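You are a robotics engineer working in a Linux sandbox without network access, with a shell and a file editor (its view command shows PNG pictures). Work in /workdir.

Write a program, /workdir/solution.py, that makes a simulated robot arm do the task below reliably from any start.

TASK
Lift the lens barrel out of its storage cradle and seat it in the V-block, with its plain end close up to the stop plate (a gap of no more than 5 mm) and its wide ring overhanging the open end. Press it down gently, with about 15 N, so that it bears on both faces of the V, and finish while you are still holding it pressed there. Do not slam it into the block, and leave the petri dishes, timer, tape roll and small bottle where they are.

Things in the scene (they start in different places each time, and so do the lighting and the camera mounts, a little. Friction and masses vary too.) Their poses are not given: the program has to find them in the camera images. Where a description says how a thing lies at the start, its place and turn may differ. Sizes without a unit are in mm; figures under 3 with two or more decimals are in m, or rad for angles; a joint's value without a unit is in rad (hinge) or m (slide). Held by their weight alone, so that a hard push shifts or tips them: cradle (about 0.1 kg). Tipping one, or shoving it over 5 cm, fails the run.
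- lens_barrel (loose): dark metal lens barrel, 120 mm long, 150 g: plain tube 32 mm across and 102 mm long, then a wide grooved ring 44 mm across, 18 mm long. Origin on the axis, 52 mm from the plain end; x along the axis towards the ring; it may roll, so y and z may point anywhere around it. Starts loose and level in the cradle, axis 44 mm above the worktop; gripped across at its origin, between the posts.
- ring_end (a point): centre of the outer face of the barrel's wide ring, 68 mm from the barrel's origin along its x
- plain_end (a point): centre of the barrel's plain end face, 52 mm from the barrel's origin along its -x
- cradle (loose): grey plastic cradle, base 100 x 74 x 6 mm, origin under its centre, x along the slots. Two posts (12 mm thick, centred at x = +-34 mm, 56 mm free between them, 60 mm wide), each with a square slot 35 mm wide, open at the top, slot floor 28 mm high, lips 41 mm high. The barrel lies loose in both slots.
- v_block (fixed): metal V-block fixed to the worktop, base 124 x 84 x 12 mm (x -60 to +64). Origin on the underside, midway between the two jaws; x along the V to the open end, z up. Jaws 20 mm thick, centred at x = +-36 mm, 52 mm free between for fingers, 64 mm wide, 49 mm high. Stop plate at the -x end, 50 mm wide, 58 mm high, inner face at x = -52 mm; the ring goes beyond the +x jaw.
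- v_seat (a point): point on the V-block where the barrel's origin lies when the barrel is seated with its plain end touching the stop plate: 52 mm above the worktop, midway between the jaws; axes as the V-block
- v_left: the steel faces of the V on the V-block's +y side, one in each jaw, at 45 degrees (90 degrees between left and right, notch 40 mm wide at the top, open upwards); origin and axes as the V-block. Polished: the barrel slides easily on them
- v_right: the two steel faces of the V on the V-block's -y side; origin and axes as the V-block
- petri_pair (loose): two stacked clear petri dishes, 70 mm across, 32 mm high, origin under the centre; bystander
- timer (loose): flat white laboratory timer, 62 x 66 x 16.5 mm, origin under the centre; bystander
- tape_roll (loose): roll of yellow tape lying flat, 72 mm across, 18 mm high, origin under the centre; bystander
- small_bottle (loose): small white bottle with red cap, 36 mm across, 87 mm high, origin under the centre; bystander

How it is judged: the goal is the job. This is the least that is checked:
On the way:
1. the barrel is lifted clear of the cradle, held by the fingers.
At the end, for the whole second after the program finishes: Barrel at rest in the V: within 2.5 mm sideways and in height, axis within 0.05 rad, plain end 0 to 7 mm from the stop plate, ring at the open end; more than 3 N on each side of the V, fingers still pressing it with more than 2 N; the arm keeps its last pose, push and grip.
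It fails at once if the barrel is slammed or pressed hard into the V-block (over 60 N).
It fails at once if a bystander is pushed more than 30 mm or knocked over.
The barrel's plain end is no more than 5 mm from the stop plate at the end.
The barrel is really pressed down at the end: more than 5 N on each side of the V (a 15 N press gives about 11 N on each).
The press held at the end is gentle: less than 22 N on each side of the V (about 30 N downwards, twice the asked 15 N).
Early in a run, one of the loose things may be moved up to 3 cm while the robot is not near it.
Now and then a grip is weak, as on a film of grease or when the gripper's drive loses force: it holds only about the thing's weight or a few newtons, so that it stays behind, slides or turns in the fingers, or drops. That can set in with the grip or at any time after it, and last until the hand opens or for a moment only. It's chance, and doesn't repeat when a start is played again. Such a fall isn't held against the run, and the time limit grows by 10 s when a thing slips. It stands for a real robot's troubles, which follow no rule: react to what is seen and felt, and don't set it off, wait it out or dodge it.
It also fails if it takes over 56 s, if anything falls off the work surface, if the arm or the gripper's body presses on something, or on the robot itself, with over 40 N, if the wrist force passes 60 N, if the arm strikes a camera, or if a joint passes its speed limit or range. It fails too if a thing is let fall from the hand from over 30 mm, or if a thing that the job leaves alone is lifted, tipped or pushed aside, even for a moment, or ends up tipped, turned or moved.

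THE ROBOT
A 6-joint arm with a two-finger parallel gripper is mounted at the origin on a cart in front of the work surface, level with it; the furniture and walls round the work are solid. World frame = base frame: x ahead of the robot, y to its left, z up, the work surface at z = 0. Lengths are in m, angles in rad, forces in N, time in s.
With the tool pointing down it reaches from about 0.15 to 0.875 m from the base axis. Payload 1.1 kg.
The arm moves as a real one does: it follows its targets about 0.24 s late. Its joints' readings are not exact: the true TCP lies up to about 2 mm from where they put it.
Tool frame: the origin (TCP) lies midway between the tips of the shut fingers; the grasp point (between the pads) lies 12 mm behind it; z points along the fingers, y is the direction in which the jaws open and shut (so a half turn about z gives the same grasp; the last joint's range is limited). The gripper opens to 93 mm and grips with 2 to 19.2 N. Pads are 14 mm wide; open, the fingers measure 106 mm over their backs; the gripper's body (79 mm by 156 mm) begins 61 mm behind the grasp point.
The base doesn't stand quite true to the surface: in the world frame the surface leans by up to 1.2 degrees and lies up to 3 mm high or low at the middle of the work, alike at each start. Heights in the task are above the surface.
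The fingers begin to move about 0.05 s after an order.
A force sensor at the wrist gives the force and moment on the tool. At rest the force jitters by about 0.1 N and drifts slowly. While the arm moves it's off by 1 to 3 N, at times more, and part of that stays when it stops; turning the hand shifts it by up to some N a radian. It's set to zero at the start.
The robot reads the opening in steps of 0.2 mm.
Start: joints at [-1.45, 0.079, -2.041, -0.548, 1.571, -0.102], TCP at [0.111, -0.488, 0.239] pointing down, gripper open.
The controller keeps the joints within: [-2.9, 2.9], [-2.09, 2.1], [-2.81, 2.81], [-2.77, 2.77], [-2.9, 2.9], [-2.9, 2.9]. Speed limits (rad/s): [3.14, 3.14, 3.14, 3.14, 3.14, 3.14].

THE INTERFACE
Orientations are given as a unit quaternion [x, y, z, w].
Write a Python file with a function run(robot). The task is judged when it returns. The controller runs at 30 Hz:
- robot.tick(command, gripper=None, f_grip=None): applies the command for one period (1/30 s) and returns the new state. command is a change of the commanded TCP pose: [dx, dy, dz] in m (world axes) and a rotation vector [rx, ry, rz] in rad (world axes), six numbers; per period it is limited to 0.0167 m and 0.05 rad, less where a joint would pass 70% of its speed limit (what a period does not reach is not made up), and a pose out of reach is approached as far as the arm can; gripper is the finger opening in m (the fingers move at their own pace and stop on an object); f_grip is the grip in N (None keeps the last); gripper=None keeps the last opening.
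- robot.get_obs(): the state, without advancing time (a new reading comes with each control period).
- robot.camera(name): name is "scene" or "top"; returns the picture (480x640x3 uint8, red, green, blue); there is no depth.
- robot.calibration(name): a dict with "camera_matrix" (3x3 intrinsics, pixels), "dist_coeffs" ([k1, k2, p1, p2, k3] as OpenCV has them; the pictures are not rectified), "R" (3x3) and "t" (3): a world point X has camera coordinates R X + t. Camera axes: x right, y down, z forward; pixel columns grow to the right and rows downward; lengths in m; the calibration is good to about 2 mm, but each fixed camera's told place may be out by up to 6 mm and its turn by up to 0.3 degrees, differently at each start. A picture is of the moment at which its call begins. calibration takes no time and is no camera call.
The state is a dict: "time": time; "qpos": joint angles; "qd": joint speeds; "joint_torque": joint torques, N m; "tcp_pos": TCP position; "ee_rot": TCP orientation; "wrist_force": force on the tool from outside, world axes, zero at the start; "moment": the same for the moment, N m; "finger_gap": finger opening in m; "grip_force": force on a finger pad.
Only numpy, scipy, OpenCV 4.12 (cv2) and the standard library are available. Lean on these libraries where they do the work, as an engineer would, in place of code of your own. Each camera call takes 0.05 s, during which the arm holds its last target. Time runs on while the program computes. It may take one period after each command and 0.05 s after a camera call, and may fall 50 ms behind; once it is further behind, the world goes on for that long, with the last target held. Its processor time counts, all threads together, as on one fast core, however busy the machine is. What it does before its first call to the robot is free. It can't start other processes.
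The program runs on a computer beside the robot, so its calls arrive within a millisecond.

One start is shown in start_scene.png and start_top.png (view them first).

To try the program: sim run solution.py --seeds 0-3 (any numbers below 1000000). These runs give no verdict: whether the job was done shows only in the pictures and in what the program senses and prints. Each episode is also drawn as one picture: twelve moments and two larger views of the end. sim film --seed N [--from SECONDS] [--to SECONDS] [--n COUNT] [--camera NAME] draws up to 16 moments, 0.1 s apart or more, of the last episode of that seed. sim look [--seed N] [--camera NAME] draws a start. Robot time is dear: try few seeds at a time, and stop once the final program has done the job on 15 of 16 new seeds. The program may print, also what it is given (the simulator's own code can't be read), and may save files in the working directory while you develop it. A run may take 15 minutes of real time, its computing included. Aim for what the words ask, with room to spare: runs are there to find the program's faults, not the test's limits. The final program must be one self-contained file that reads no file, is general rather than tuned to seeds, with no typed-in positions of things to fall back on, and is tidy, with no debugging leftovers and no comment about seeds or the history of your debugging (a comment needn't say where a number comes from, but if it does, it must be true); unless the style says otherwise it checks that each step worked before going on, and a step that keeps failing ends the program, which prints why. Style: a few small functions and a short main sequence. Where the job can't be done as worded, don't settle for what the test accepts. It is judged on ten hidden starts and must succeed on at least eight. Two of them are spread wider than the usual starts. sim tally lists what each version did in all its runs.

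View /workdir/start_scene.png

View /workdir/start_top.png

```bash
cd /workdir; ls -la; sim --help; nproc; python3 -c "import cv2,scipy;print(cv2.__version__,scipy.__version__)"
```

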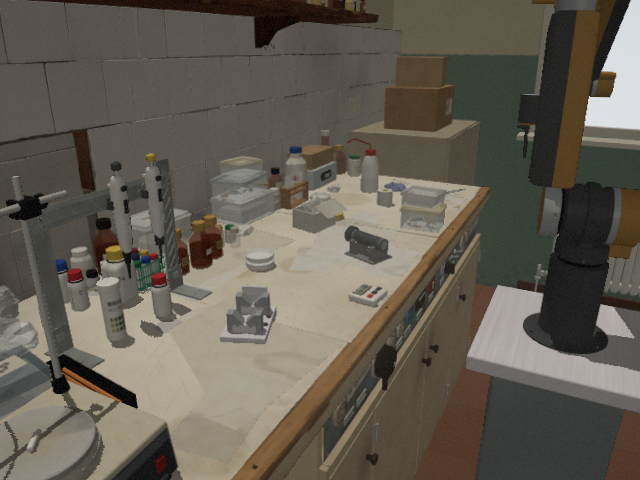

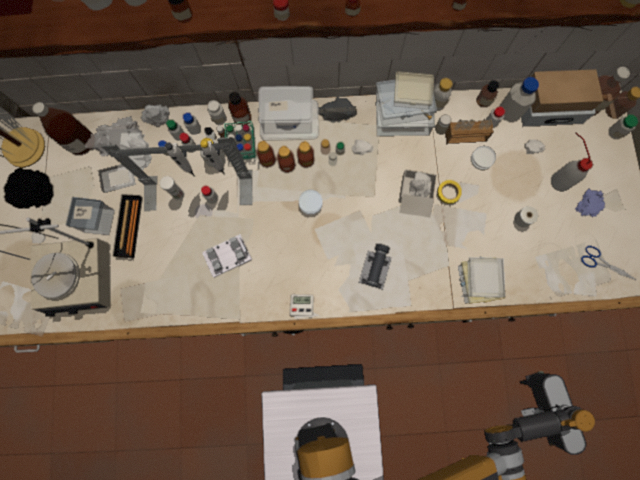

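```text
total 948
drwxr-xr-x  3 agent agent   4096 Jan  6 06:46 .
drwxr-xr-x 23 root  root    4096 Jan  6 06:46 ..
drwxr-xr-x  2 agent agent   4096 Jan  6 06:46 pics
-rw-r--r--  1 agent agent 482437 Jan  1  1970 start_scene.png
-rw-r--r--  1 agent agent 471838 Jan  1  1970 start_top.png
usage: sim [-h] {run,look,film,tally} ...

positional arguments:
  {run,look,film,tally}

options:
  -h, --help            show this help message and exit
4
4.12.0 1.16.1
```

```bash
cd /workdir; sim run --help; sim look --help; sim film --help; ls pics
mkdir -p dev; cat > dev/grab.py <<'E'
import numpy as np, cv2, pickle, time, os
def run(robot):
    o=robot.get_obs(); print(o)
    d={n:(robot.calibration(n),[robot.camera(n) for _ in range(3)]) for n in ("scene","top")}
    print({n:d[n][0] for n in d})
    k=len([f for f in os.listdir('/workdir/dev') if f.startswith('g_')])
    pickle.dump(d,open('/workdir/dev/g_%d.pkl'%int(time.time()*1000),'wb'))
E
time sim run dev/grab.py --seeds 0; ls dev pics
```

```text
usage: sim run [-h] [--seeds SEEDS] [--film] program

positional arguments:
  program

options:
  -h, --help     show this help message and exit
  --seeds SEEDS
  --film
usage: sim look [-h] [--seed SEED] [--camera CAMERA]

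options:
  -h, --help       show this help message and exit
  --seed SEED
  --camera CAMERA
usage: sim film [-h] [--seed SEED] [--from START] [--to STOP] [--n N]
                [--camera CAMERA]

options:
  -h, --help       show this help message and exit
  --seed SEED
  --from START
  --to STOP
  --n N
  --camera CAMERA
seed 0: ran (1.6 s)
  peaks (forces smoothed over 0.04 s; joint_speed as a share of its limit): {'wrist_N': 0.02, 'joint_speed': 0.0}
  printed:
    {'time': 0.0, 'qpos': array([-1.45032736,  0.07924233, -2.04049463, -0.54761248,  1.5707943 ,
           -0.10236024]), 'qd': array([ 0.00075304, -0.00082689, -0.0007291 , -0.001181  , -0.00153136,
           -0.0001686 ]), 'joint_torque': array([ 7.63971446e-02, -9.92932833e+00,  9.52485005e+00, -1.66688939e+00,
            3.68344362e-03,  2.53659928e-03]), 'tcp_pos': array([ 0.11046434, -0.48747897,  0.23813836]), 'ee_rot': array([ 7.81341548e-01, -6.24103312e-01, -4.74513817e-04, -4.64578157e-04]), 'wrist_force': array([0., 0., 0.]), 'moment': array([-3.21823265e-05, -4.52815616e-04,  2.73912875e-04]), 'grip_force': 0.0, 'finger_gap': 0.09306}
    {'scene': {'camera_matrix': array([[507.40860189,   0.        , 314.02697228],
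           [  0.        , 507.40860189, 238.09822933],
           [  0.        ,   0.        ,   1.        ]]), 'dist_coeffs': array([-0.06035715,  0.        ,  0.        ,  0.        ,  0.        ]), 'R': array([[-0.89385948, -0.44802647, -0.01695622],
           [-0.14654669,  0.32769982, -0.93334715],
           [ 0.42372078, -0.83179632, -0.35857439]]), 't': array([0.45221023, 0.14890842, 0.92001792])}, 'top': {'camera_matrix': array([[463.73265677,   0.        , 325.91325708],
           [  0.        , 463.73265677, 237.8593869 ],
           [  0.        ,   0.        ,   1.        ]]), 'dist_coeffs': array([-0.04735279,  0.        ,  0.        ,  0.        ,  0.        ]), 'R': array([[-0.00448561, -0.99998765,  0.00213836],
           [-0.9802015 ,  0.00397354, -0.19796269],
           [ 0.19795175, -0.002984  , -0.98020722]]), 't': array([-0.02651375,  0.56961937,  1.26056572])}}
1 run
dev:
g_1799218014234.pkl
grab.py

pics:

real	0m12.686s
user	0m0.053s
sys	0m0.005s
```

```bash
cd /workdir; mv dev/g_*.pkl dev/s0.pkl; for s in 1 2 3 4 5 6 7; do sim run dev/grab.py --seeds $s | head -1; mv dev/g_*.pkl dev/s$s.pkl; done; ls dev pics; sim look --seed 1; sim tally
cat > dev/m.py <<'E'
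import pickle,cv2,numpy as np
for cam in('top','scene'):
    ims=[]
    for s in range(8):
        d=pickle.load(open(f'dev/s{s}.pkl','rb'));im=d[cam][1][0][...,::-1]
        c=d[cam][0];print(cam,(-c['R'].T@c['t']).round(3),np.std(d[cam][1][0].astype(float)-d[cam][1][1]))
        im=im[130:340,140:500] if cam=='top' else im[170:380,130:490]
        ims.append(cv2.resize(im,None,fx=2,fy=2,interpolation=cv2.INTER_CUBIC))
    cv2.imwrite(f'dev/m_{cam}.png',np.vstack([np.hstack(ims[i:i+2]) for i in range(0,8,2)]))
E
python3 dev/m.py
```

View /workdir/dev/m_top.png

View /workdir/dev/m_scene.png

```text
seed 1: ran (1.6 s)
seed 2: ran (1.6 s)
seed 3: ran (1.6 s)
seed 4: ran (1.6 s)
seed 5: ran (1.6 s)
seed 6: ran (1.6 s)
seed 7: ran (1.6 s)
dev:
grab.py
s0.pkl
s1.pkl
s2.pkl
s3.pkl
s4.pkl
s5.pkl
s6.pkl
s7.pkl

pics:
picture: /workdir/pics/look_1.png
version 1, dev/grab.py: 8 runs, on seeds 0-7; peak wrist force 0 N, highest fall 0 mm, largest shift of a thing to be left alone 0 mm
The program as it stands hasn't run.
top [ 0.309 -0.025  1.348] 2.705804949598524
top [ 0.308 -0.036  1.344] 2.75793247632939
top [ 0.295 -0.043  1.373] 2.7420437546235625
top [ 0.31  -0.044  1.368] 2.7440170113441242
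top [ 0.311 -0.038  1.341] 2.728040078630916
top [ 0.285 -0.037  1.371] 2.7909558393093477
top [ 0.293 -0.056  1.372] 2.8576034731413515
top [ 0.31  -0.027  1.341] 2.9647233397271253
scene [0.036 0.919 0.477] 2.7106744537717016
scene [0.052 0.937 0.479] 2.908880468033472
scene [0.032 0.919 0.485] 2.868652100792116
scene [0.041 0.93  0.489] 3.0520082792493133
scene [0.048 0.941 0.501] 2.915690406333516
scene [0.043 0.947 0.478] 3.059013362077223
scene [0.054 0.947 0.502] 2.824623153172499
scene [0.022 0.926 0.474] 2.9267516664842965
```

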